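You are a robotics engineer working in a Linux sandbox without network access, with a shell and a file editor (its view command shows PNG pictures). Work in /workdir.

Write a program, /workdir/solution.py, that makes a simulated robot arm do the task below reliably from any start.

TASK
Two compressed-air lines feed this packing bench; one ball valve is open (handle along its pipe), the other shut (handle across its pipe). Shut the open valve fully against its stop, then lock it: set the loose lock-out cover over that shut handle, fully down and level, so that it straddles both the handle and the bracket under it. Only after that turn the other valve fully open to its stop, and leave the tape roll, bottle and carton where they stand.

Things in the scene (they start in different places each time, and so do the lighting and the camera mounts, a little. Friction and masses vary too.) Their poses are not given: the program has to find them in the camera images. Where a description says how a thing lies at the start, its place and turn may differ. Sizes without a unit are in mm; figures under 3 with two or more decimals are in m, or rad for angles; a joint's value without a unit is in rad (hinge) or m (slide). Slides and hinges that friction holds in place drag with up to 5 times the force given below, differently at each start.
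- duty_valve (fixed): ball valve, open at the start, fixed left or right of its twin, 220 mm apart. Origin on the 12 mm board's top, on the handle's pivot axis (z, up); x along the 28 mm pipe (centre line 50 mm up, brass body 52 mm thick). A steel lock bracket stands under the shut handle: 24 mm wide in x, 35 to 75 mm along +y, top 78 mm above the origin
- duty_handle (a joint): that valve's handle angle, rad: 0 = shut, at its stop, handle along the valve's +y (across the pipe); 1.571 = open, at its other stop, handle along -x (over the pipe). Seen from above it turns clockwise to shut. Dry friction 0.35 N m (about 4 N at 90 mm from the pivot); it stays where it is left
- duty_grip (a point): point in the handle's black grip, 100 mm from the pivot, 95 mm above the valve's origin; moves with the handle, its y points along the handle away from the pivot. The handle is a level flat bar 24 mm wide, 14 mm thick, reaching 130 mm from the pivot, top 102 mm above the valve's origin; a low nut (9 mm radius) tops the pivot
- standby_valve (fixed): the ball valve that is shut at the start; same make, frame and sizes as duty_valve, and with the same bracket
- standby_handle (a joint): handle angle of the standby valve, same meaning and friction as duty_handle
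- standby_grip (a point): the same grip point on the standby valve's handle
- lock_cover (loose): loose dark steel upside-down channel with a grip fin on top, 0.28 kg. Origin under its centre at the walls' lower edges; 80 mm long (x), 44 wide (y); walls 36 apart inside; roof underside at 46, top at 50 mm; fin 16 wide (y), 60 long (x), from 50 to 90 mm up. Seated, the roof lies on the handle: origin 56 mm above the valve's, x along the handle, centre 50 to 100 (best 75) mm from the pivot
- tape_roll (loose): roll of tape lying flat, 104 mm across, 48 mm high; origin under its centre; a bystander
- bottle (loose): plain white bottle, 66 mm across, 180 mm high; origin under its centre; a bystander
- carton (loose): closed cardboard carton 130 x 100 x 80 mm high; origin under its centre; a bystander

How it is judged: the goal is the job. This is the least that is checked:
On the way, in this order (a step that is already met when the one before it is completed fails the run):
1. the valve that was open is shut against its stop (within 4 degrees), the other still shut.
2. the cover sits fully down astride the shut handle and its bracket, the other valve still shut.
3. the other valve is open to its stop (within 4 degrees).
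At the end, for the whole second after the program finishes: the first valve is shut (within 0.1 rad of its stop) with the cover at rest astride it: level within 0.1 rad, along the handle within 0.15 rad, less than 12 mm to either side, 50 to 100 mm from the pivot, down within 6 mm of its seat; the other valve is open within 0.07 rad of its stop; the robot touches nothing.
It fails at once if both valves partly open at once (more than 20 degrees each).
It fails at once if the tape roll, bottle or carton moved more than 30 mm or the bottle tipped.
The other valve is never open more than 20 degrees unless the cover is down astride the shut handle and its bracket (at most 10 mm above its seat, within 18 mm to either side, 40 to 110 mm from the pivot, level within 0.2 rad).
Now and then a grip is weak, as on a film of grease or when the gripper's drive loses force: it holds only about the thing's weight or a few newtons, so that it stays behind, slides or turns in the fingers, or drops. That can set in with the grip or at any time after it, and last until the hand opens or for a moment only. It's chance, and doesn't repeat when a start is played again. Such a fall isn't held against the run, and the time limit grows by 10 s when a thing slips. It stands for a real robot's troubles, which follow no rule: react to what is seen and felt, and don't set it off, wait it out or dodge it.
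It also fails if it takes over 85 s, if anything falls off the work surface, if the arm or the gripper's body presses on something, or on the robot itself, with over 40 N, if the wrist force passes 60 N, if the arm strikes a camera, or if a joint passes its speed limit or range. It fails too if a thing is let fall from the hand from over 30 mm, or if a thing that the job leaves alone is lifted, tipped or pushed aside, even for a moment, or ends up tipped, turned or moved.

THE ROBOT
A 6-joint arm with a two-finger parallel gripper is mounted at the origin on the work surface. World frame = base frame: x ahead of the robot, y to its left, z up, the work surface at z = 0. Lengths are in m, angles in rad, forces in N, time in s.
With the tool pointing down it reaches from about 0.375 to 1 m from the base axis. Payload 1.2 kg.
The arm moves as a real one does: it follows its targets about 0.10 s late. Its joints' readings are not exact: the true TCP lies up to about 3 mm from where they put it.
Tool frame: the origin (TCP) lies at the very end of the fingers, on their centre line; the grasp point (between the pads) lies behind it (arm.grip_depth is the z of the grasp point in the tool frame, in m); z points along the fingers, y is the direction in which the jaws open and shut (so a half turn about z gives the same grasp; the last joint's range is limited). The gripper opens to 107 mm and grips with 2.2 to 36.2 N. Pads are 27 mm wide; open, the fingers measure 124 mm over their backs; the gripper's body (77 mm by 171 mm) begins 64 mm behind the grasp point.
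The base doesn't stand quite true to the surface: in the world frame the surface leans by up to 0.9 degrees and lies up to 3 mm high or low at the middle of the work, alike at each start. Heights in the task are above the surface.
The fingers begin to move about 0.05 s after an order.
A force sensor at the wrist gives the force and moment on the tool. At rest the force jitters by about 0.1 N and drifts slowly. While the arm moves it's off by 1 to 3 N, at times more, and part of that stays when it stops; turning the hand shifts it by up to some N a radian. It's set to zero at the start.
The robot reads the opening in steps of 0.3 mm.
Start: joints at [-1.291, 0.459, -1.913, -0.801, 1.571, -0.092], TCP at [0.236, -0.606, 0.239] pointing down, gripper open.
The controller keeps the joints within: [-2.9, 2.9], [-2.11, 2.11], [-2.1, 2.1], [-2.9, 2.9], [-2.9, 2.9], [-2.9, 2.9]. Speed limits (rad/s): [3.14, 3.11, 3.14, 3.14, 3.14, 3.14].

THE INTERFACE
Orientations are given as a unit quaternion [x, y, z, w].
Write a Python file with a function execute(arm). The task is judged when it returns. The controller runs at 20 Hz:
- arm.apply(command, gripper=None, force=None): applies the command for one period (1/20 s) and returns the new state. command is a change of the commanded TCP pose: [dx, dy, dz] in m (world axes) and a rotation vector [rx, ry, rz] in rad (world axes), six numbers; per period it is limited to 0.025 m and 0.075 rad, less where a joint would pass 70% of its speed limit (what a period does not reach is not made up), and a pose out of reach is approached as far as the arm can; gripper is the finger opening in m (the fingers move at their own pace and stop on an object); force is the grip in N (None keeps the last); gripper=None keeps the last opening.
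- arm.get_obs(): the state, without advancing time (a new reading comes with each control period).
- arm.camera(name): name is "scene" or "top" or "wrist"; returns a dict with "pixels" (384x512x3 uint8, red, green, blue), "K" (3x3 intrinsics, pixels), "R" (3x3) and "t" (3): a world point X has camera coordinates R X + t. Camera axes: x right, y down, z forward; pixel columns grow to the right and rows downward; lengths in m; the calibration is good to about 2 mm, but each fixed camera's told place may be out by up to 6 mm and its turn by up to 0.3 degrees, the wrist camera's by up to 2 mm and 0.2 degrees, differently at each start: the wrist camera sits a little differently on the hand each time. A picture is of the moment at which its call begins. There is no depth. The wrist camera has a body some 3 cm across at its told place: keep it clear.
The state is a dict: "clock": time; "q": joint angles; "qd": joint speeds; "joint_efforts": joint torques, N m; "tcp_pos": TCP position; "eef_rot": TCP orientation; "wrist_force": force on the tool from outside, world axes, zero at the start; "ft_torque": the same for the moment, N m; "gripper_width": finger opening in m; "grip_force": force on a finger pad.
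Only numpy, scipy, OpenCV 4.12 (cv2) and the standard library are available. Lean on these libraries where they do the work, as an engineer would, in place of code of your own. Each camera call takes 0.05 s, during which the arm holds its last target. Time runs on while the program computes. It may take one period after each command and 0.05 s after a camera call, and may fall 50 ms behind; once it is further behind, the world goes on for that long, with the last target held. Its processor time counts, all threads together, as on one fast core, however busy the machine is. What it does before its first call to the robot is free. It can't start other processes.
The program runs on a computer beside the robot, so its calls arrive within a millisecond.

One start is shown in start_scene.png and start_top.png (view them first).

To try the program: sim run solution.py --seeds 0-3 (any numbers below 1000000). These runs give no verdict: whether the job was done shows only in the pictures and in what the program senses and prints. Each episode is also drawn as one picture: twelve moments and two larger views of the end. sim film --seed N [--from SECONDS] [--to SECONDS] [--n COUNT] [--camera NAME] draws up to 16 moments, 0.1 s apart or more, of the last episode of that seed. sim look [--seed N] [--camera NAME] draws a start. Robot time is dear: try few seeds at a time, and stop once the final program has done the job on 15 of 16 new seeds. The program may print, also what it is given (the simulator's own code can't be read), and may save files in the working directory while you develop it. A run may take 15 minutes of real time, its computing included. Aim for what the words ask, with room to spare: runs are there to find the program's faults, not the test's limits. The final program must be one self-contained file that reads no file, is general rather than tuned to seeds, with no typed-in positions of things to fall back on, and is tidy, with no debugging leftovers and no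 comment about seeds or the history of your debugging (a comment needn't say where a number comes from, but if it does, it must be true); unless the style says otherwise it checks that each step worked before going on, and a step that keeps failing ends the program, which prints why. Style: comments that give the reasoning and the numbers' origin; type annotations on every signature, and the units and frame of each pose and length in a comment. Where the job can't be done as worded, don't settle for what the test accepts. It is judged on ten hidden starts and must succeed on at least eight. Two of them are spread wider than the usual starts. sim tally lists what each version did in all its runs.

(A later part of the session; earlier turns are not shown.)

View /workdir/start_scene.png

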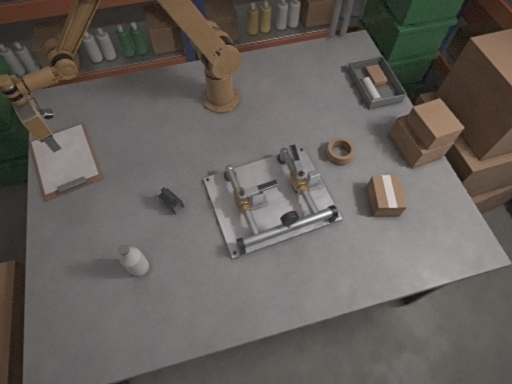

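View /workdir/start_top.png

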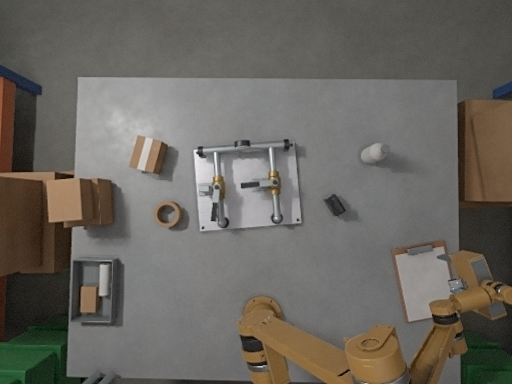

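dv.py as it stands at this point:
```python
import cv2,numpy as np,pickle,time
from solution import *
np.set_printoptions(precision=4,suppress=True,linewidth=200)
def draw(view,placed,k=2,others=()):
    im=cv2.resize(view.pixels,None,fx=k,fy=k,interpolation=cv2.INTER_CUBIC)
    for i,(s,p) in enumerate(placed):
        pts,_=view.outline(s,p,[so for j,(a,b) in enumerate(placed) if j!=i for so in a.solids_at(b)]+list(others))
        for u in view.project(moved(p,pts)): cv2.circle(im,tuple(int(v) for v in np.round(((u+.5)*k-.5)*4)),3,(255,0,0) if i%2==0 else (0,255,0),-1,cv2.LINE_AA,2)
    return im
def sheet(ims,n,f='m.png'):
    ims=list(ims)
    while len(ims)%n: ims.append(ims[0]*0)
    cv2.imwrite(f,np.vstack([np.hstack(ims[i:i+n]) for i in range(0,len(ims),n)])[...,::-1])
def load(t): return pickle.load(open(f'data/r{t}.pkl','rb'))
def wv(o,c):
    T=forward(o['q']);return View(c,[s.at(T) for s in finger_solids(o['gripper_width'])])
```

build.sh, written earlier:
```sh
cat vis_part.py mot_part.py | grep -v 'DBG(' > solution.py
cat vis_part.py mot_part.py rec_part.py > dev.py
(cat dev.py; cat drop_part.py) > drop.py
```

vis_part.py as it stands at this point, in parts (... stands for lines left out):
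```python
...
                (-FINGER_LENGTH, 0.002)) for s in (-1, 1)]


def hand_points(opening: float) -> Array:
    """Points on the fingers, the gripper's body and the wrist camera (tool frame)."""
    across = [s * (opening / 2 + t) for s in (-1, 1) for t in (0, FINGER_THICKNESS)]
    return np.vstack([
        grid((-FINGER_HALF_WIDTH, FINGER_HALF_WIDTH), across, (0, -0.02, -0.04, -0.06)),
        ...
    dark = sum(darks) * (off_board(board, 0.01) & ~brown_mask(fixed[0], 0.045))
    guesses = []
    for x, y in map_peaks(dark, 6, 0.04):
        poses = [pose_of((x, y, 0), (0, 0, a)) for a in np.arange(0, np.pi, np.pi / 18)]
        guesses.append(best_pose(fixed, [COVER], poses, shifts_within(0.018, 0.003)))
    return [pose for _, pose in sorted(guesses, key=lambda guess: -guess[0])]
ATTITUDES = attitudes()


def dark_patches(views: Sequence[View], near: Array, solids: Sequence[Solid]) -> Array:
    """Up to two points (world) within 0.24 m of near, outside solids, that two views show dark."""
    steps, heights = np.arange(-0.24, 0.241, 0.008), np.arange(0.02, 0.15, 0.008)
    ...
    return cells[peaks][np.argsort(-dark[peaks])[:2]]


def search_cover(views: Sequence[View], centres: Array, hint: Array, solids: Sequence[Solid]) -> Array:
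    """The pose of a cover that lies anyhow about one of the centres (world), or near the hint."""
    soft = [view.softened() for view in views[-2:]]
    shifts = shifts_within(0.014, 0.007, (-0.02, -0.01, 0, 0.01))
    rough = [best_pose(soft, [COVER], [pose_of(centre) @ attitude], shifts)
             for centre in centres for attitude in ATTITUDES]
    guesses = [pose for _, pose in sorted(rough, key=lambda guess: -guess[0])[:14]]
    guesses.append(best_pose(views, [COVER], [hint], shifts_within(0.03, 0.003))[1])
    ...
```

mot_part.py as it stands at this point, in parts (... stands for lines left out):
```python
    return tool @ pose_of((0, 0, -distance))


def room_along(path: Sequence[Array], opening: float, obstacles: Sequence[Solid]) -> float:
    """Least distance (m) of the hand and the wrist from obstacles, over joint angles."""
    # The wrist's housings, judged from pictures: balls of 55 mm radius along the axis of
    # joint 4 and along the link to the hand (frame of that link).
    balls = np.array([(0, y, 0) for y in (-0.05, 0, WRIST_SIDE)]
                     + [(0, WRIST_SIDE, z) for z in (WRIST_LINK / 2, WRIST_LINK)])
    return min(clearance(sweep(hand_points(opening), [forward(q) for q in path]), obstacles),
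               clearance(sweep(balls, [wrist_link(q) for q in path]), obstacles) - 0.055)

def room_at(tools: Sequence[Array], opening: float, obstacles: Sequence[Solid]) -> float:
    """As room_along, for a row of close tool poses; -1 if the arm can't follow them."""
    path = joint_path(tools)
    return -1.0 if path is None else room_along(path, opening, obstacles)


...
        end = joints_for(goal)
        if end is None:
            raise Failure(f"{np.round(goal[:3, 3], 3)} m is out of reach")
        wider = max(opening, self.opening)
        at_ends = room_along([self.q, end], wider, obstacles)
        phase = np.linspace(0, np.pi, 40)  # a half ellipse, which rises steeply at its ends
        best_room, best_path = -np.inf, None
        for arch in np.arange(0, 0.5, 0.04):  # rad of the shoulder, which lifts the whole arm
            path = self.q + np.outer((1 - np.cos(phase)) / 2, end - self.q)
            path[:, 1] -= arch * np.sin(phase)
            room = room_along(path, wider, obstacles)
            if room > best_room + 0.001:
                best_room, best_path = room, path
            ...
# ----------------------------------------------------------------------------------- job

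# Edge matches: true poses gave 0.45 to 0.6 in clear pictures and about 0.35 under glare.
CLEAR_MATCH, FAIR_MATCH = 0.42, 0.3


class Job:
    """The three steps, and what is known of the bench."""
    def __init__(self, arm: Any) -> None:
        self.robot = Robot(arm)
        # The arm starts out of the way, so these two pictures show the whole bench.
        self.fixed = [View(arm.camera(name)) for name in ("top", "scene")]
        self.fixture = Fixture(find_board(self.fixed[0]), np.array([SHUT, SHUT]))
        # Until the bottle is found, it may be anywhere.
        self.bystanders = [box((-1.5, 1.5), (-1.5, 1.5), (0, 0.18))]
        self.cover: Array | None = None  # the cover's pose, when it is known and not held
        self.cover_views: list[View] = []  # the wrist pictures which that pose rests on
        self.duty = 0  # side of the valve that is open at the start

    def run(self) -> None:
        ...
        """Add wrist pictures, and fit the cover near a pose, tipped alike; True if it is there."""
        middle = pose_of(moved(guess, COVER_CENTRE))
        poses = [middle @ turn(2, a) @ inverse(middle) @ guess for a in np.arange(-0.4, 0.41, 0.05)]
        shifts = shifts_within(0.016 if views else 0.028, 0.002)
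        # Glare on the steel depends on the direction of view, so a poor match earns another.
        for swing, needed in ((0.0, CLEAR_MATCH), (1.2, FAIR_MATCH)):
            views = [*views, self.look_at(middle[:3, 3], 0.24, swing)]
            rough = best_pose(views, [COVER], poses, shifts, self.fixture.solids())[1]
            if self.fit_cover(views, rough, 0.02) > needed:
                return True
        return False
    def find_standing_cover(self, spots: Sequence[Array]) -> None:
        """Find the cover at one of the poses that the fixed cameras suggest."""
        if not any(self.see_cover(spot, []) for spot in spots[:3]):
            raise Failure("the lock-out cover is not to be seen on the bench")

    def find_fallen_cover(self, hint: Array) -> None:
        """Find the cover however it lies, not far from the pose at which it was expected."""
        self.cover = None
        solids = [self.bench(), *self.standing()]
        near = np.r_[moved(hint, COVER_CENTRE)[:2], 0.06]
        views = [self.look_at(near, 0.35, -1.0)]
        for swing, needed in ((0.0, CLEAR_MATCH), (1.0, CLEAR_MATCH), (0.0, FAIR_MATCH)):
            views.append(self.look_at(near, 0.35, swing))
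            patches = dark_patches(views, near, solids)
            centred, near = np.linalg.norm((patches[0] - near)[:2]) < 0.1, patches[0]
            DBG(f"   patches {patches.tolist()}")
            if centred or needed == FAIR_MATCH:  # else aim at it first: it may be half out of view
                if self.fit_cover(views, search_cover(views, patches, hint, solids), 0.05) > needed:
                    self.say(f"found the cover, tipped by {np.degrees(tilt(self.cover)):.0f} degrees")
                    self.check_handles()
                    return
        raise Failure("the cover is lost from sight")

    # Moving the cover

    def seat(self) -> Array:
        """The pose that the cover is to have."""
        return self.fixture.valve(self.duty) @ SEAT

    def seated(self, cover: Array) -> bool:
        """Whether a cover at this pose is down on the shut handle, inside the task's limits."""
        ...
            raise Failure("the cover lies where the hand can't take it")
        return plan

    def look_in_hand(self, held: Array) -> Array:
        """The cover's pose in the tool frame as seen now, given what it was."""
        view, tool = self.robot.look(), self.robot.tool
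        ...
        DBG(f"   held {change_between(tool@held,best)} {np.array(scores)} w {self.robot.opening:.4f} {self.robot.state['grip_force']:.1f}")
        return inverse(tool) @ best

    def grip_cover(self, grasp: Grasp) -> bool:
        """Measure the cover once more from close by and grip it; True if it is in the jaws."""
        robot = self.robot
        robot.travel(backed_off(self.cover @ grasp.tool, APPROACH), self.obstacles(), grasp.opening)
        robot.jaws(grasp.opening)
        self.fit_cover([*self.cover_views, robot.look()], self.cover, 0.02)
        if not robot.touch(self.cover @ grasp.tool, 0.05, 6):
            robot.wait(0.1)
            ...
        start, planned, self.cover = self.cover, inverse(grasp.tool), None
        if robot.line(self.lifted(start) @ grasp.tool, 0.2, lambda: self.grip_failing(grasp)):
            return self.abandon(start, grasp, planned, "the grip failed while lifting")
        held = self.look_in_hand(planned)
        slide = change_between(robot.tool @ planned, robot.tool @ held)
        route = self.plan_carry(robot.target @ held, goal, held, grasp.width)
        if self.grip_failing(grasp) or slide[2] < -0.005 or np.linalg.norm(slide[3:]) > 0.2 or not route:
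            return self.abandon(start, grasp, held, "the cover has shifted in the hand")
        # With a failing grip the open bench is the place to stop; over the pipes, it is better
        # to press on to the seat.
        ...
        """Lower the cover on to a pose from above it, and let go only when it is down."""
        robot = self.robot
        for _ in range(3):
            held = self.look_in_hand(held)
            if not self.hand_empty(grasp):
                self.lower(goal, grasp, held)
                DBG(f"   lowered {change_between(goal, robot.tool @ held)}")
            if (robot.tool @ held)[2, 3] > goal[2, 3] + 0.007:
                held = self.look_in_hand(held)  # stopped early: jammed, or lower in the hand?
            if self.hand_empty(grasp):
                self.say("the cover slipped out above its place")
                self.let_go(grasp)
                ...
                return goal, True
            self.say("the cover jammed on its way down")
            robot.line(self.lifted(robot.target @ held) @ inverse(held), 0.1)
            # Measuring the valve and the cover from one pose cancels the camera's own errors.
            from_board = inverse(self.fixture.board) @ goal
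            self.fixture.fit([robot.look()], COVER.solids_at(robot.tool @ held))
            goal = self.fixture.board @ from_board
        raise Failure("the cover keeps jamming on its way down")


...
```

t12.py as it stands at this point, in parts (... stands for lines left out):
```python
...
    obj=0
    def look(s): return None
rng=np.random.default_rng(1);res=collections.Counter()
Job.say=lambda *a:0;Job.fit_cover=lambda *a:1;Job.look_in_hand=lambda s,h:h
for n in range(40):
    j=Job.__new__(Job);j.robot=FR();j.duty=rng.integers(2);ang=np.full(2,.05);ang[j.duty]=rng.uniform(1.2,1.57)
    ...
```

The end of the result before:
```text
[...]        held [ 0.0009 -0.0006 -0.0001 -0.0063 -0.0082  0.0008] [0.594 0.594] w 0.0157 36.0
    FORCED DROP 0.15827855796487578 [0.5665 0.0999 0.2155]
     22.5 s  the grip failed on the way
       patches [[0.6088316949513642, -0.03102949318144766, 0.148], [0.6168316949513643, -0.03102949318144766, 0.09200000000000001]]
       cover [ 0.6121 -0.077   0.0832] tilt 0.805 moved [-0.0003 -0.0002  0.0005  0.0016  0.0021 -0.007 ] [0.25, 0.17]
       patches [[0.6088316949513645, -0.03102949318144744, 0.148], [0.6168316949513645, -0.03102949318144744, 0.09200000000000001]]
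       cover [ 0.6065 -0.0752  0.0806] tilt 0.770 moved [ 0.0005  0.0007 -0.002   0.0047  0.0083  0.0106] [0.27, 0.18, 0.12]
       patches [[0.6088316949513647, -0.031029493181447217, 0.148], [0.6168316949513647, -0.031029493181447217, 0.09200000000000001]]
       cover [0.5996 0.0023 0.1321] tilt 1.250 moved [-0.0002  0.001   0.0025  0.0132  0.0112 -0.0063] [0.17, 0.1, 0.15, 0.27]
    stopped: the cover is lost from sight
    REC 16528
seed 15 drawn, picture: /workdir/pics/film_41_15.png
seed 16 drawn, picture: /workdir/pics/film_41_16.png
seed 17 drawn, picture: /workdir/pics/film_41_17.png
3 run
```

```bash
cd /workdir; python3 - <<'E'
from dv import *
W=[(o,c) for n,o,c in load(91640)['cam'] if n=='wrist']
print([round(o['clock'],1) for o,c in W])
V=[wv(*w) for w in W]
p=pose_of((0.3848,0.2458,0))
s,p=best_pose(V[3:4],[COVER],[p@turn(2,a) for a in np.arange(0,3.14,.02)],shifts_within(.004,.001))
p=refine_pose(V[3:5],COVER,p,(.005,.005,.005,.004,.004,.05));print(p,[fit_quality([v],COVER,p) for v in V[3:5]])
sheet([draw(V[3],[(COVER,p)]),draw(V[4],[(COVER,p)]),draw(V[5],[]),draw(V[-1],[])],2)
E
sim film --seed 15 --from 44 --to 49 --n 12 --camera scene
```

View /workdir/m.png

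```text
[0.0, 5.1, 13.6, 15.0, 16.9, 19.9, 23.8, 25.5, 27.0, 28.7, 33.0, 36.0, 39.9, 42.4, 45.0, 48.1, 49.5, 54.5, 57.2, 59.4, 62.5]
[[ 0.5187 -0.8549 -0.0006  0.3832]
 [ 0.8549  0.5187  0.0007  0.247 ]
 [-0.0003 -0.0009  1.      0.0023]
 [ 0.      0.      0.      1.    ]] [0.5195213605933662, 0.33349719382451737]
picture: /workdir/pics/part_1_15.png
```

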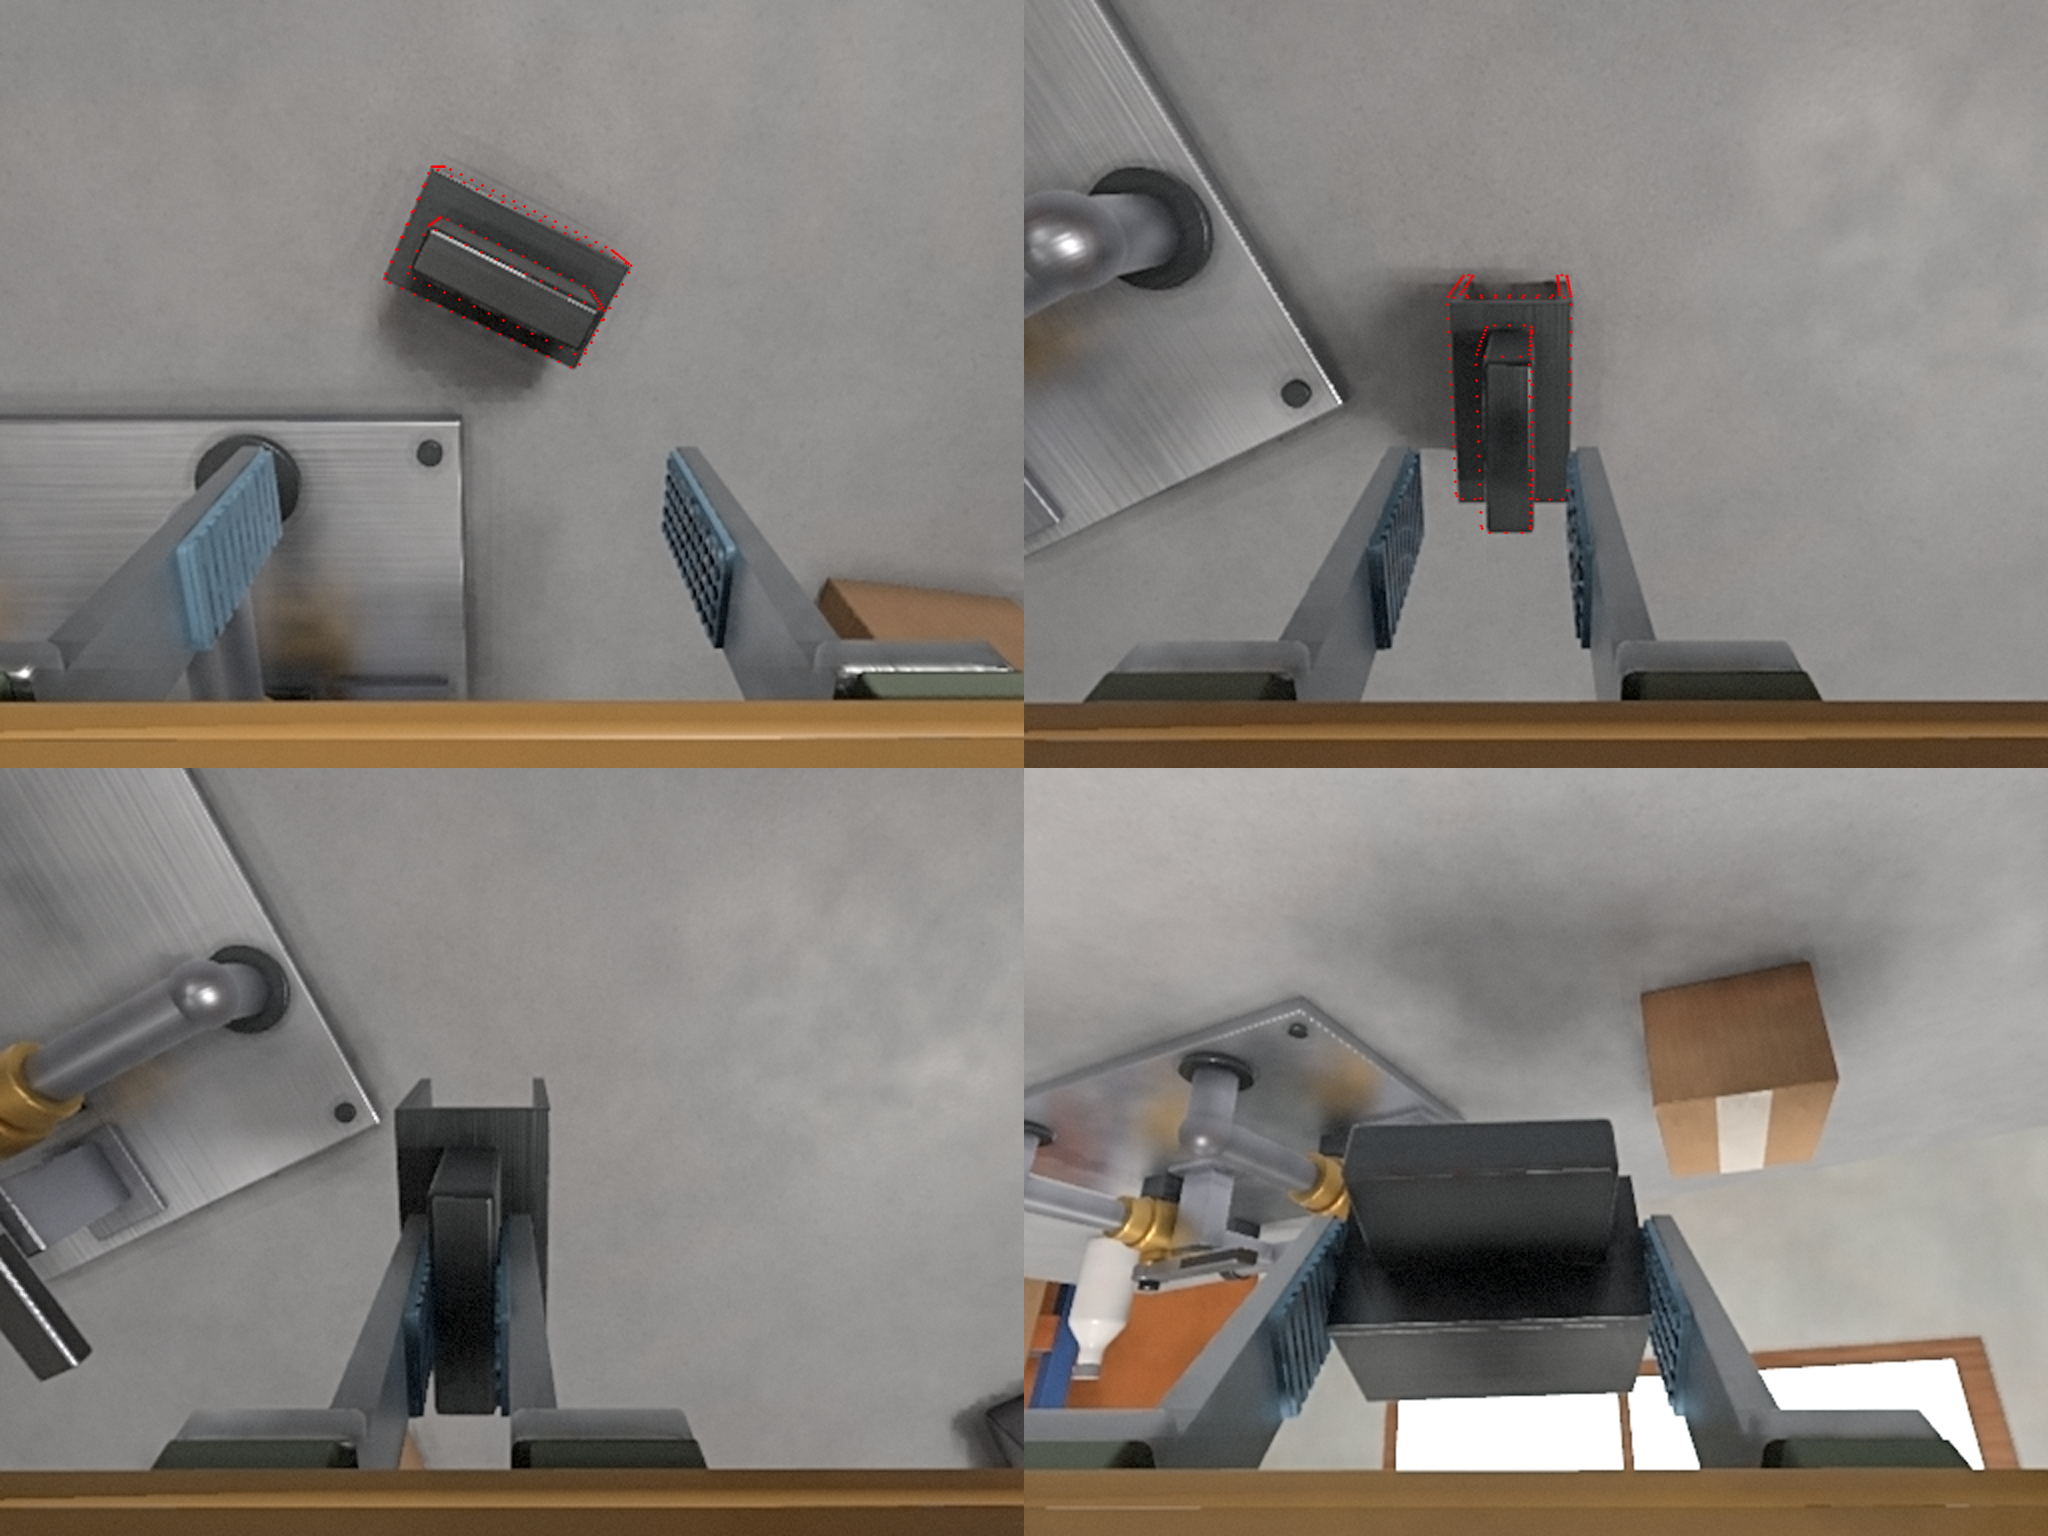

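View /workdir/pics/part_1_15.png

View /workdir/pics/film_41_17.png

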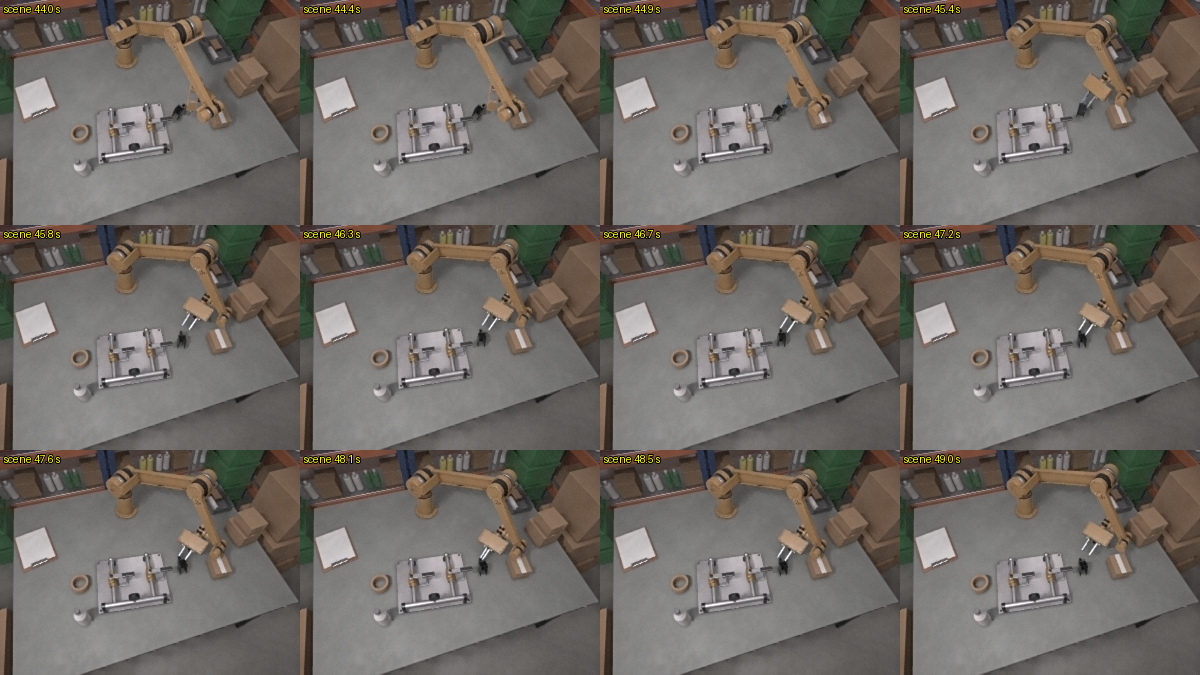

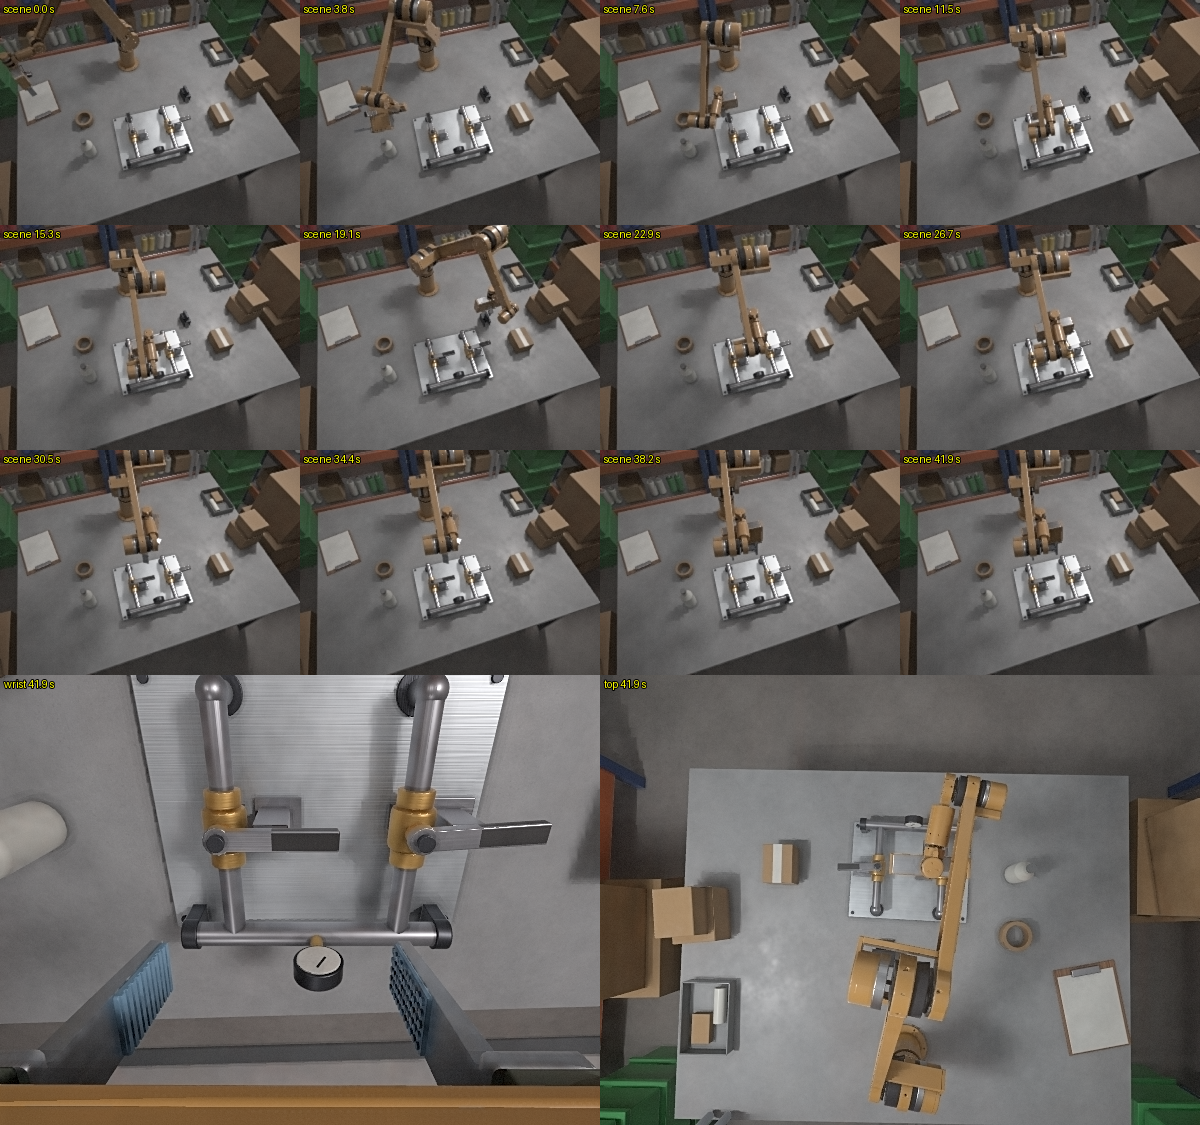

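```bash
cd /workdir; python3 - <<'E'
s=open('vis_part.py').read()
def rep(a,b):
    global s
    assert s.count(a)==1,(a,s.count(a))
    s=s.replace(a,b)
a=s.index("def dark_patches");b=s.index("def search_cover")
s=s[:a]+'''def shown_dark(view: View, darkness: Array, cells: Array) -> Array:
    """A darkness image of a view, smoothed over about 13 mm, read at world points."""
    pixels_per_metre = view.intrinsics[0, 0] / np.linalg.norm(cells.mean(0) - view.eye)
    smooth = cv2.GaussianBlur(darkness[:view.last_row], (0, 0), 0.013 * pixels_per_metre)
    column, row = view.project(cells).T
    return ndimage.map_coordinates(smooth, [row, column], order=1)


def newly_dark(before: Sequence[View], now: Sequence[View], first_place: Array) -> list[Array]:
    """The two world points where the fixed cameras have darkened most since the start.

    What was dark round first_place, where the cover then stood, doesn't count as old.
    """
    cells = np.vstack([map_points(z)[::2, ::2][IN_REACH[::2, ::2]] for z in (0.03, 0.06, 0.1, 0.14)])
    score = np.zeros(len(cells))
    for old, new in zip(before, now):
        was = old.tints["shade"].copy()
        cv2.circle(was, old.project(first_place).astype(int).tolist(), 22, 0, -1)  # some 80 mm
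        score += shown_dark(new, np.maximum(new.tints["shade"] - was, 0), cells)
    best = cells[score.argmax()]
    return [best, cells[np.argmax(score * (np.linalg.norm(cells - best, axis=1) > 0.12))]]


def darkest_near(views: Sequence[View], near: Array, solids: Sequence[Solid]) -> Array:
    """The world point within 50 mm of near, outside the solids, that wrist views show darkest."""
    cells = near + grid(*[np.arange(-0.048, 0.049, 0.006)] * 3)
    cells = cells[np.min([solid.distance(cells) for solid in solids], axis=0) > 0.008]
    shades = [shown_dark(view, view.tints["shade"], cells) for view in views]
    if not len(cells):
        return near
    return cells[np.sort(shades, axis=0)[-2:].sum(0).argmax()]  # any other view may glare


'''+s[b:]
rep('''    shades = [shown_dark(view, view.tints["shade"], cells) for view in views]
    if not len(cells):
        return near
''','''    if not len(cells):
        return near
    shades = [shown_dark(view, view.tints["shade"], cells) for view in views]
''')
rep('''def search_cover(views: Sequence[View], centres: Array, hint: Array, solids: Sequence[Solid]) -> Array:
    """The pose of a cover that lies anyhow about one of the centres (world), or near the hint."""
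''','''def search_cover(views: Sequence[View], near: Array, hint: Array, solids: Sequence[Solid]) -> Array:
    """The pose of a cover that lies anyhow near a world point, or else much as the hint says."""
    centre = pose_of(darkest_near(views, near, solids))
''')
rep('''    rough = [best_pose(soft, [COVER], [pose_of(centre) @ attitude], shifts)
             for centre in centres for attitude in ATTITUDES]''','''    rough = [best_pose(soft, [COVER], [centre @ attitude], shifts) for attitude in ATTITUDES]''')
rep('''        poses = [pose_of((x, y, 0), (0, 0, a)) for a in np.arange(0, np.pi, np.pi / 18)]''','''        under = moved(inverse(board), np.array([x, y, 0]))  # the bench leans as the board does
        poses = [board @ pose_of((*under[:2], -BOARD_THICKNESS), (0, 0, a))
                 for a in np.arange(0, np.pi, np.pi / 18)]''')
open('vis_part.py','w').write(s)

s=open('mot_part.py').read()
rep('''        wider = max(opening, self.opening)
        at_ends = room_along([self.q, end], wider, obstacles)
''','''        openings = np.linspace(self.opening, opening, 4)  # the jaws move on the way
        at_ends = room_along([self.q, end], openings, obstacles)
''')
rep("room_along(path, wider, obstacles)","room_along(path, openings, obstacles)")
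rep('''def room_along(path: Sequence[Array], opening: float, obstacles: Sequence[Solid]) -> float:
    """Least distance (m) of the hand and the wrist from obstacles, over joint angles."""''','''def room_along(path: Sequence[Array], openings: Sequence[float], obstacles: Sequence[Solid]) -> float:
    """Least distance (m) of hand and wrist from obstacles, over joint angles and openings (m)."""''')
rep("sweep(hand_points(opening), [forward","sweep(hand_points(openings), [forward")
rep("room_along(path, opening, obstacles)","room_along(path, [opening], obstacles)")
a=s.index("    def find_fallen_cover");b=s.index("    # Moving the cover")
s=s[:a]+'''    def find_fallen_cover(self, hint: Array) -> None:
        """Find the cover however and wherever it lies; hint is the pose it was meant to have."""
        robot, self.cover = self.robot, None
        # Swing aside, as at the start, so that the fixed cameras see what has changed.
        azimuth = np.copysign(1.2, hint[1, 3])
        aside = hand_pose((0.48 * np.cos(azimuth), 0.48 * np.sin(azimuth), 0.3), azimuth + np.pi, 0, 0)
        robot.travel(aside, [*self.obstacles(), *COVER.solids_at(hint)], WIDE_OPEN)
        now = [View(robot.arm.camera(name)) for name in FIXED_CAMERAS]
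        for new, old in zip(now, self.fixed):
            new.from_world = old.from_world
        solids = [self.bench(), *self.standing()]
        for near in newly_dark(self.fixed, now, self.first_place):
            DBG(f"   near {near}")
            views = [self.look_at(near, 0.3)]
            for swing, needed in ((1.0, CLEAR_MATCH), (-1.0, FAIR_MATCH)):
                views.append(self.look_at(near, 0.3, swing))
                if self.fit_cover(views, search_cover(views, near, hint, solids), 0.05) > needed:
                    self.say(f"found the cover, tipped by {np.degrees(tilt(self.cover)):.0f} degrees")
                    self.check_handles()
                    return
                self.cover = None
        raise Failure("the cover is lost from sight")

'''+s[b:]
rep('for name in ("top", "scene")]','for name in FIXED_CAMERAS]')
rep('''CLEAR_MATCH, FAIR_MATCH = 0.42, 0.3
''','''CLEAR_MATCH, FAIR_MATCH = 0.42, 0.3
FIXED_CAMERAS = ("top", "scene")
''')
rep('''        self.duty = 0  #''','''        self.first_place = np.zeros(3)  # where the cover's centre was at the start (world)
        self.duty = 0  #''')
rep('''            raise Failure("the lock-out cover is not to be seen on the bench")
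''','''            raise Failure("the lock-out cover is not to be seen on the bench")
        self.first_place = moved(self.cover, COVER_CENTRE)
''')
rep('''        shifts = shifts_within(0.016 if views else 0.028, 0.002)
''','''        # A guess from the fixed cameras is rougher, but stands as level as the bench.
        shifts, lean = shifts_within(0.016 if views else 0.028, 0.002), 0.02 if views else 0.004
''')
rep("self.fit_cover(views, rough, 0.02) > needed","self.fit_cover(views, rough, lean) > needed")
rep("robot.look()], self.cover, 0.02)","robot.look()], self.cover, 0.004)")
a=s.index("    def look_in_hand");b=s.index("    def grip_cover")
s=s[:a]+'''    def look_in_hand(self, held: Array, view: View) -> Array:
        """The cover's pose in the tool frame as a fresh view shows it, given what it was."""
        # Between flat pads it can only slide in their plane and turn about the jaws' axis.
        tool = self.robot.tool
        pads = backed_off(tool, GRIP_DEPTH)

        def shifted(cover: Array, change: Array) -> Array:
            """A cover pose shifted (m) and turned (rad) about the grasp point, in tool axes."""
            return pads @ pose_of(change[:3], change[3:]) @ inverse(pads) @ cover

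        poses = [shifted(tool @ held, np.r_[0, 0, 0, 0, a, 0]) for a in np.arange(-6, 7) * 0.1]
        slides = grid(np.arange(-5, 6) * 0.003, (0,), np.arange(-4, 11) * 0.003) @ tool[:3, :3].T
        kept, slipped = (
            shifted(guess, refine([view], lambda x: [(COVER, shifted(guess, x))],
                                  (0.003, 0.002, 0.002, 0.004, 0.02, 0.01)))
            for guess in (tool @ held, best_pose([view], [COVER], poses, slides)[1]))
        needed = max(fit_quality([view], COVER, kept) + 0.08, FAIR_MATCH)
        best = slipped if fit_quality([view], COVER, slipped) > needed else kept
        DBG(f"   held {change_between(tool@held,best)} {fit_quality([view], COVER, kept):.2f} {fit_quality([view], COVER, slipped):.2f} w {self.robot.opening:.4f} {self.robot.state['grip_force']:.1f}")
        return inverse(tool) @ best

'''+s[b:]
rep("held = self.look_in_hand(planned)","held = self.look_in_hand(planned, robot.look())")
rep('self.abandon(start, grasp, held, "the cover has shifted','self.abandon(start, grasp, planned, "the cover has shifted')
rep('''            held = self.look_in_hand(held)
            if not self.hand_empty(grasp):
''','''            view = robot.look()
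            held = self.look_in_hand(held, view)
            if not self.hand_empty(grasp):
                if self.seated(goal):
                    # Seeing valve and cover in one picture cancels the camera's own errors.
                    on_board = inverse(self.fixture.board) @ goal
                    self.fixture.fit([view], COVER.solids_at(robot.tool @ held))
                    DBG(f"   hover refit {change_between(goal,self.fixture.board @ on_board)}")
                    goal = self.fixture.board @ on_board
''')
rep("held = self.look_in_hand(held)  # stopped early: jammed, or lower in the hand?","held = self.look_in_hand(held, robot.look())  # jammed, or lower in the hand?")
a=s.index("            # Measuring the valve and the cover from one pose");b=s.index('        raise Failure("the cover keeps jamming')
s=s[:a]+s[b:]
open('mot_part.py','w').write(s)
s=open('vis_part.py').read()
rep('''def hand_points(opening: float) -> Array:
    """Points on the fingers, the gripper's body and the wrist camera (tool frame)."""
    across = [s * (opening / 2 + t) for s in (-1, 1) for t in (0, FINGER_THICKNESS)]''','''def hand_points(openings: Sequence[float]) -> Array:
    """Points on the fingers at each opening (m), the body and the wrist camera (tool frame)."""
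    across = [s * (w / 2 + t) for w in openings for s in (-1, 1) for t in (0, FINGER_THICKNESS)]''')
open('vis_part.py','w').write(s)
E
sed -i 's/Job.look_in_hand=lambda s,h:h/Job.look_in_hand=lambda s,h,v:h;Fixture.fit=lambda *a:0/; s/range(40)/range(100)/' t12.py
sh build.sh; OMP_NUM_THREADS=1 python3 t12.py; sim run dev.py --seeds 20-25 | grep -v -E "push lean|inspect" | cut -c1-180
```

```text
Counter({'ok0True': 99, 'ok1True': 1})
seed 20: ran (40.89 s, 1.44 s of it while the program computed)
  peaks (forces smoothed over 0.04 s; joint_speed as a share of its limit): {'wrist_N': 20.75, 'joint_speed': 0.48}
  printed:
      5.3 s  the right valve is the open one
       [ 0.6476 -0.0838  0.0183] [1.3112 0.0071] 0.66 0.45
     13.9 s  shut: felt the stop, and the handle is seen within 0.0 degrees of it
       cover [0.5068 0.4214 0.0021] tilt 0.014 moved [ 0.0009 -0.0006 -0.0007 -0.0008 -0.0016  0.0131] [0.53]
       grasp 0.016 [ 0.0998  0.     -0.995 ] goal [ 0.6469 -0.1187  0.0744] tilt 0.01 t 16.0
       cover [0.5066 0.4219 0.0037] tilt 0.016 moved [-0.0002  0.0005  0.0016 -0.0005 -0.0023  0.0018] [0.51, 0.48]
       held [ 0.0004  0.0007 -0.0004  0.0073 -0.0066  0.003 ] 0.60 0.60 w 0.0157 36.0
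       held [ 0.      0.     -0.0006  0.0008  0.0004  0.001 ] 0.47 0.47 w 0.0157 36.0
       hover refit [-0.0005 -0.0001  0.0005 -0.0038 -0.002   0.0014]
       lowered [-0.0001  0.0001 -0.0015  0.0004  0.0002  0.0003]
       cover [ 0.6465 -0.1183  0.0749] tilt 0.017 moved [ 0.0002  0.0004  0.     -0.0017  0.0005 -0.0031] [0.46, 0.49]
     29.5 s  locked: the cover is seen down astride the handle
     39.5 s  open: felt the stop, and the handle is seen within 0.9 degrees of it
    REC 90895
seed 21: ran (38.76 s, 1.41 s of it while the program computed)
  peaks (forces smoothed over 0.04 s; joint_speed as a share of its limit): {'wrist_N': 20.96, 'joint_speed': 0.48}
  printed:
      5.3 s  the right valve is the open one
       [ 0.652  -0.064   0.0178] [1.3545 0.0651] 0.69 0.52
     13.8 s  shut: felt the stop, and the handle is seen within 0.5 degrees of it
       cover [ 0.3976 -0.4186  0.0027] tilt 0.013 moved [ 0.0006 -0.0006 -0.0004  0.     -0.0008  0.0039] [0.48]
       grasp 0.016 [ 0. -0. -1.] goal [ 0.647  -0.0994  0.074 ] tilt 0.01 t 15.4
       cover [ 0.3977 -0.4188  0.0028] tilt 0.014 moved [ 0.0001 -0.0002  0.0001 -0.0003 -0.0012 -0.0034] [0.48, 0.47]
       held [ 0.0001 -0.0005  0.0001  0.0002  0.0003  0.0017] 0.59 0.59 w 0.0157 36.0
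       held [-0.0001 -0.0001  0.0002  0.0026  0.0004  0.0009] 0.52 0.52 w 0.0157 36.0
       hover refit [ 0.0004  0.0002  0.     -0.0066 -0.0068  0.0001]
       lowered [-0.0001  0.0002 -0.001   0.0006  0.0001  0.0002]
       cover [ 0.6472 -0.0986  0.0726] tilt 0.016 moved [-0.0002  0.0006 -0.0015  0.0035  0.0037 -0.002 ] [0.5, 0.5]
     28.8 s  locked: the cover is seen down astride the handle
     37.4 s  open: felt the stop, and the handle is seen within 0.1 degrees of it
    REC 20236
seed 22: ran (39.99 s, 1.89 s of it while the program computed)
  peaks (forces smoothed over 0.04 s; joint_speed as a share of its limit): {'wrist_N': 20.56, 'joint_speed': 0.42}
  printed:
      5.7 s  the right valve is the open one
       [ 0.6069 -0.0048  0.016 ] [1.3849 0.0184] 0.81 0.57
     14.3 s  shut: felt the stop, and the handle is seen within 0.3 degrees of it
       cover [ 0.4472 -0.4477  0.0031] tilt 0.013 moved [ 0.0013  0.0002 -0.0002 -0.0008 -0.0007 -0.0022] [0.51]
       grasp 0.016 [ 0. -0. -1.] goal [ 0.6079 -0.0401  0.0723] tilt 0.01 t 16.1
       cover [ 0.4466 -0.4481  0.0047] tilt 0.014 moved [-0.0006 -0.0004  0.0015 -0.0006 -0.0008 -0.0015] [0.5, 0.45]
       held [-0.0011 -0.0016 -0.0007 -0.0012  0.0029  0.0018] 0.57 0.57 w 0.0157 36.0
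       held [-0.      0.0001 -0.      0.0047  0.0014  0.0015] 0.51 0.51 w 0.0157 36.0
       hover refit [-0.0013 -0.001  -0.0002 -0.0018 -0.0037 -0.0009]
       lowered [-0.0001  0.0002  0.0003  0.0004  0.0004  0.0003]
       cover [ 0.607  -0.04    0.0734] tilt 0.024 moved [ 0.0004 -0.0008  0.0012 -0.0075 -0.0038 -0.0024] [0.42, 0.5]
     30.1 s  locked: the cover is seen down astride the handle
     38.6 s  open: felt the stop, and the handle is seen within 1.3 degrees of it
    REC 94558
seed 23: ran (41.66 s, 1.96 s of it while the program computed)
  peaks (forces smoothed over 0.04 s; joint_speed as a share of its limit): {'wrist_N': 20.96, 'joint_speed': 0.49}
  printed:
      5.7 s  the left valve is the open one
       [ 0.6733 -0.0196  0.0195] [0.0267 1.4332] 0.75 0.55
     14.4 s  shut: felt the stop, and the handle is seen within 0.4 degrees of it
       cover [0.3655 0.266  0.0024] tilt 0.015 moved [-0.0004  0.0009  0.0002  0.0001 -0.0001  0.0007] [0.44]
       grasp 0.016 [-0.4794  0.     -0.8776] goal [0.6929 0.1638 0.0745] tilt 0.02 t 16.1
       cover [0.3663 0.2662 0.0002] tilt 0.015 moved [ 0.0007  0.0002 -0.0022 -0.0001 -0.0002 -0.0024] [0.43, 0.44]
       held [ 0.0003 -0.0001 -0.0001  0.0001  0.0017  0.0001] 0.60 0.58 w 0.0157 36.0
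       held [ 0.0003  0.     -0.0001  0.0017 -0.0001  0.    ] 0.53 0.49 w 0.0157 36.0
       hover refit [-0.0003 -0.0027 -0.0001  0.0003 -0.0026 -0.0016]
       lowered [-0.0001  0.0002 -0.0017  0.0021  0.0004 -0.    ]
       cover [0.6935 0.1634 0.0746] tilt 0.022 moved [ 0.0009  0.0002  0.0002  0.0044 -0.0028 -0.0008] [0.38, 0.46]
       cover [0.6929 0.1641 0.074 ] tilt 0.013 moved [ 0.0003  0.0009 -0.0004 -0.0004  0.0061  0.0005] [0.33, 0.42, 0.44]
     31.6 s  locked: the cover is seen down astride the handle
     40.3 s  open: felt the stop, and the handle is seen within 0.4 degrees of it
    REC 82372
seed 24: ran (36.99 s, 1.49 s of it while the program computed)
  peaks (forces smoothed over 0.04 s; joint_speed as a share of its limit): {'wrist_N': 20.82, 'joint_speed': 0.42}
  printed:
      5.4 s  the left valve is the open one
       [ 0.5341 -0.1004  0.0157] [0.0661 1.3098] 0.83 0.60
     14.4 s  shut: felt the stop, and the handle is seen within 0.0 degrees of it
       cover [0.4962 0.2557 0.002 ] tilt 0.013 moved [ 0.0002  0.0007  0.0005 -0.0004 -0.001   0.0202] [0.53]
       grasp 0.016 [ 0.  0. -1.] goal [0.5318 0.0848 0.0713] tilt 0.01 t 15.6
       cover [0.4964 0.256  0.0031] tilt 0.014 moved [ 0.0002  0.0003  0.0011 -0.0006 -0.0013  0.0069] [0.51, 0.37]
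       held [ 0.0022  0.001  -0.0004  0.0074 -0.0066  0.001 ] 0.58 0.30 w 0.0157 35.9
       held [ 0.0001  0.0004 -0.0004  0.0028 -0.0005 -0.0003] 0.56 0.56 w 0.0157 35.9
       hover refit [ 0.0025  0.0014  0.0002 -0.0044  0.0013 -0.0005]
       lowered [-0.0002 -0.     -0.0006 -0.0004  0.0006 -0.0001]
       cover [0.5319 0.0842 0.07  ] tilt 0.007 moved [-0.0003  0.     -0.0014 -0.003   0.0053 -0.0042] [0.31, 0.55]
     27.5 s  locked: the cover is seen down astride the handle
     35.6 s  open: felt the stop, and the handle is seen within 0.2 degrees of it
    REC 38862
seed 25: ran (34.62 s, 1.32 s of it while the program computed)
  peaks (forces smoothed over 0.04 s; joint_speed as a share of its limit): {'wrist_N': 17.81, 'joint_speed': 0.45}
  printed:
      5.3 s  the left valve is the open one
       [ 0.6446 -0.0408  0.0178] [0.0134 1.517 ] 0.73 0.54
     14.2 s  shut: felt the stop, and the handle is seen within 0.5 degrees of it
       cover [ 0.3783  0.3576 -0.    ] tilt 0.011 moved [-0.0007 -0.0003 -0.0012 -0.0001 -0.0001  0.0038] [0.45]
       grasp 0.016 [-0.1987  0.     -0.9801] goal [0.6513 0.1442 0.0731] tilt 0.01 t 16.0
       cover [ 0.3792  0.3581 -0.0019] tilt 0.011 moved [ 0.0009  0.0004 -0.0019 -0.0002 -0.0006  0.0012] [0.42, 0.49]
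       held [ 0.001  -0.0008  0.0002  0.001  -0.0056 -0.0002] 0.42 0.33 w 0.0157 36.0
       held [-0.001  -0.0254  0.0117 -0.2998  0.0093 -0.004 ] 0.40 0.50 w 0.0157 36.0
       hover refit [-0.0025  0.0008  0.0005 -0.0011 -0.0047  0.0018]
       lowered [ 0.0001  0.0001  0.0134  0.0022  0.0003 -0.0006]
       held [ 0.     -0.0004 -0.     -0.0031  0.0008 -0.001 ] 0.53 0.46 w 0.0157 36.0
     25.4 s  the cover jammed on its way down
       held [ 0.     -0.      0.0002 -0.0012  0.0005 -0.0004] 0.48 0.46 w 0.0157 36.0
       hover refit [ 0.0004 -0.0002 -0.0012  0.0005 -0.0003 -0.0005]
       lowered [ 0.0001  0.0002  0.0148  0.0031  0.0005 -0.0008]
       held [-0.0001  0.0002  0.0002  0.0009  0.0004 -0.0005] 0.52 0.46 w 0.0157 36.0
     28.9 s  the cover jammed on its way down
       held [ 0.0001 -0.0001  0.      0.      0.0006 -0.0003] 0.49 0.45 w 0.0157 36.0
       hover refit [ 0.0002 -0.0004 -0.0001  0.0003  0.0001 -0.0008]
       lowered [-0.      0.0002  0.0151  0.002   0.0006 -0.0004]
       held [-0.0002 -0.0002  0.0001 -0.0019  0.0005 -0.0004] 0.49 0.47 w 0.0157 36.0
     32.4 s  the cover jammed on its way down
    stopped: the cover keeps jamming on its way down
    REC 37224
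seed 20 drawn, picture: /workdir/pics/film_47_20.png
seed 21 drawn, picture: /workdir/pics/film_47_21.png
seed 22 drawn, picture: /workdir/pics/film_47_22.png
seed 23 drawn, picture: /workdir/pics/film_47_23.png
seed 24 drawn, picture: /workdir/pics/film_47_24.png
seed 25 drawn, picture: /workdir/pics/film_47_25.png
6 run
```

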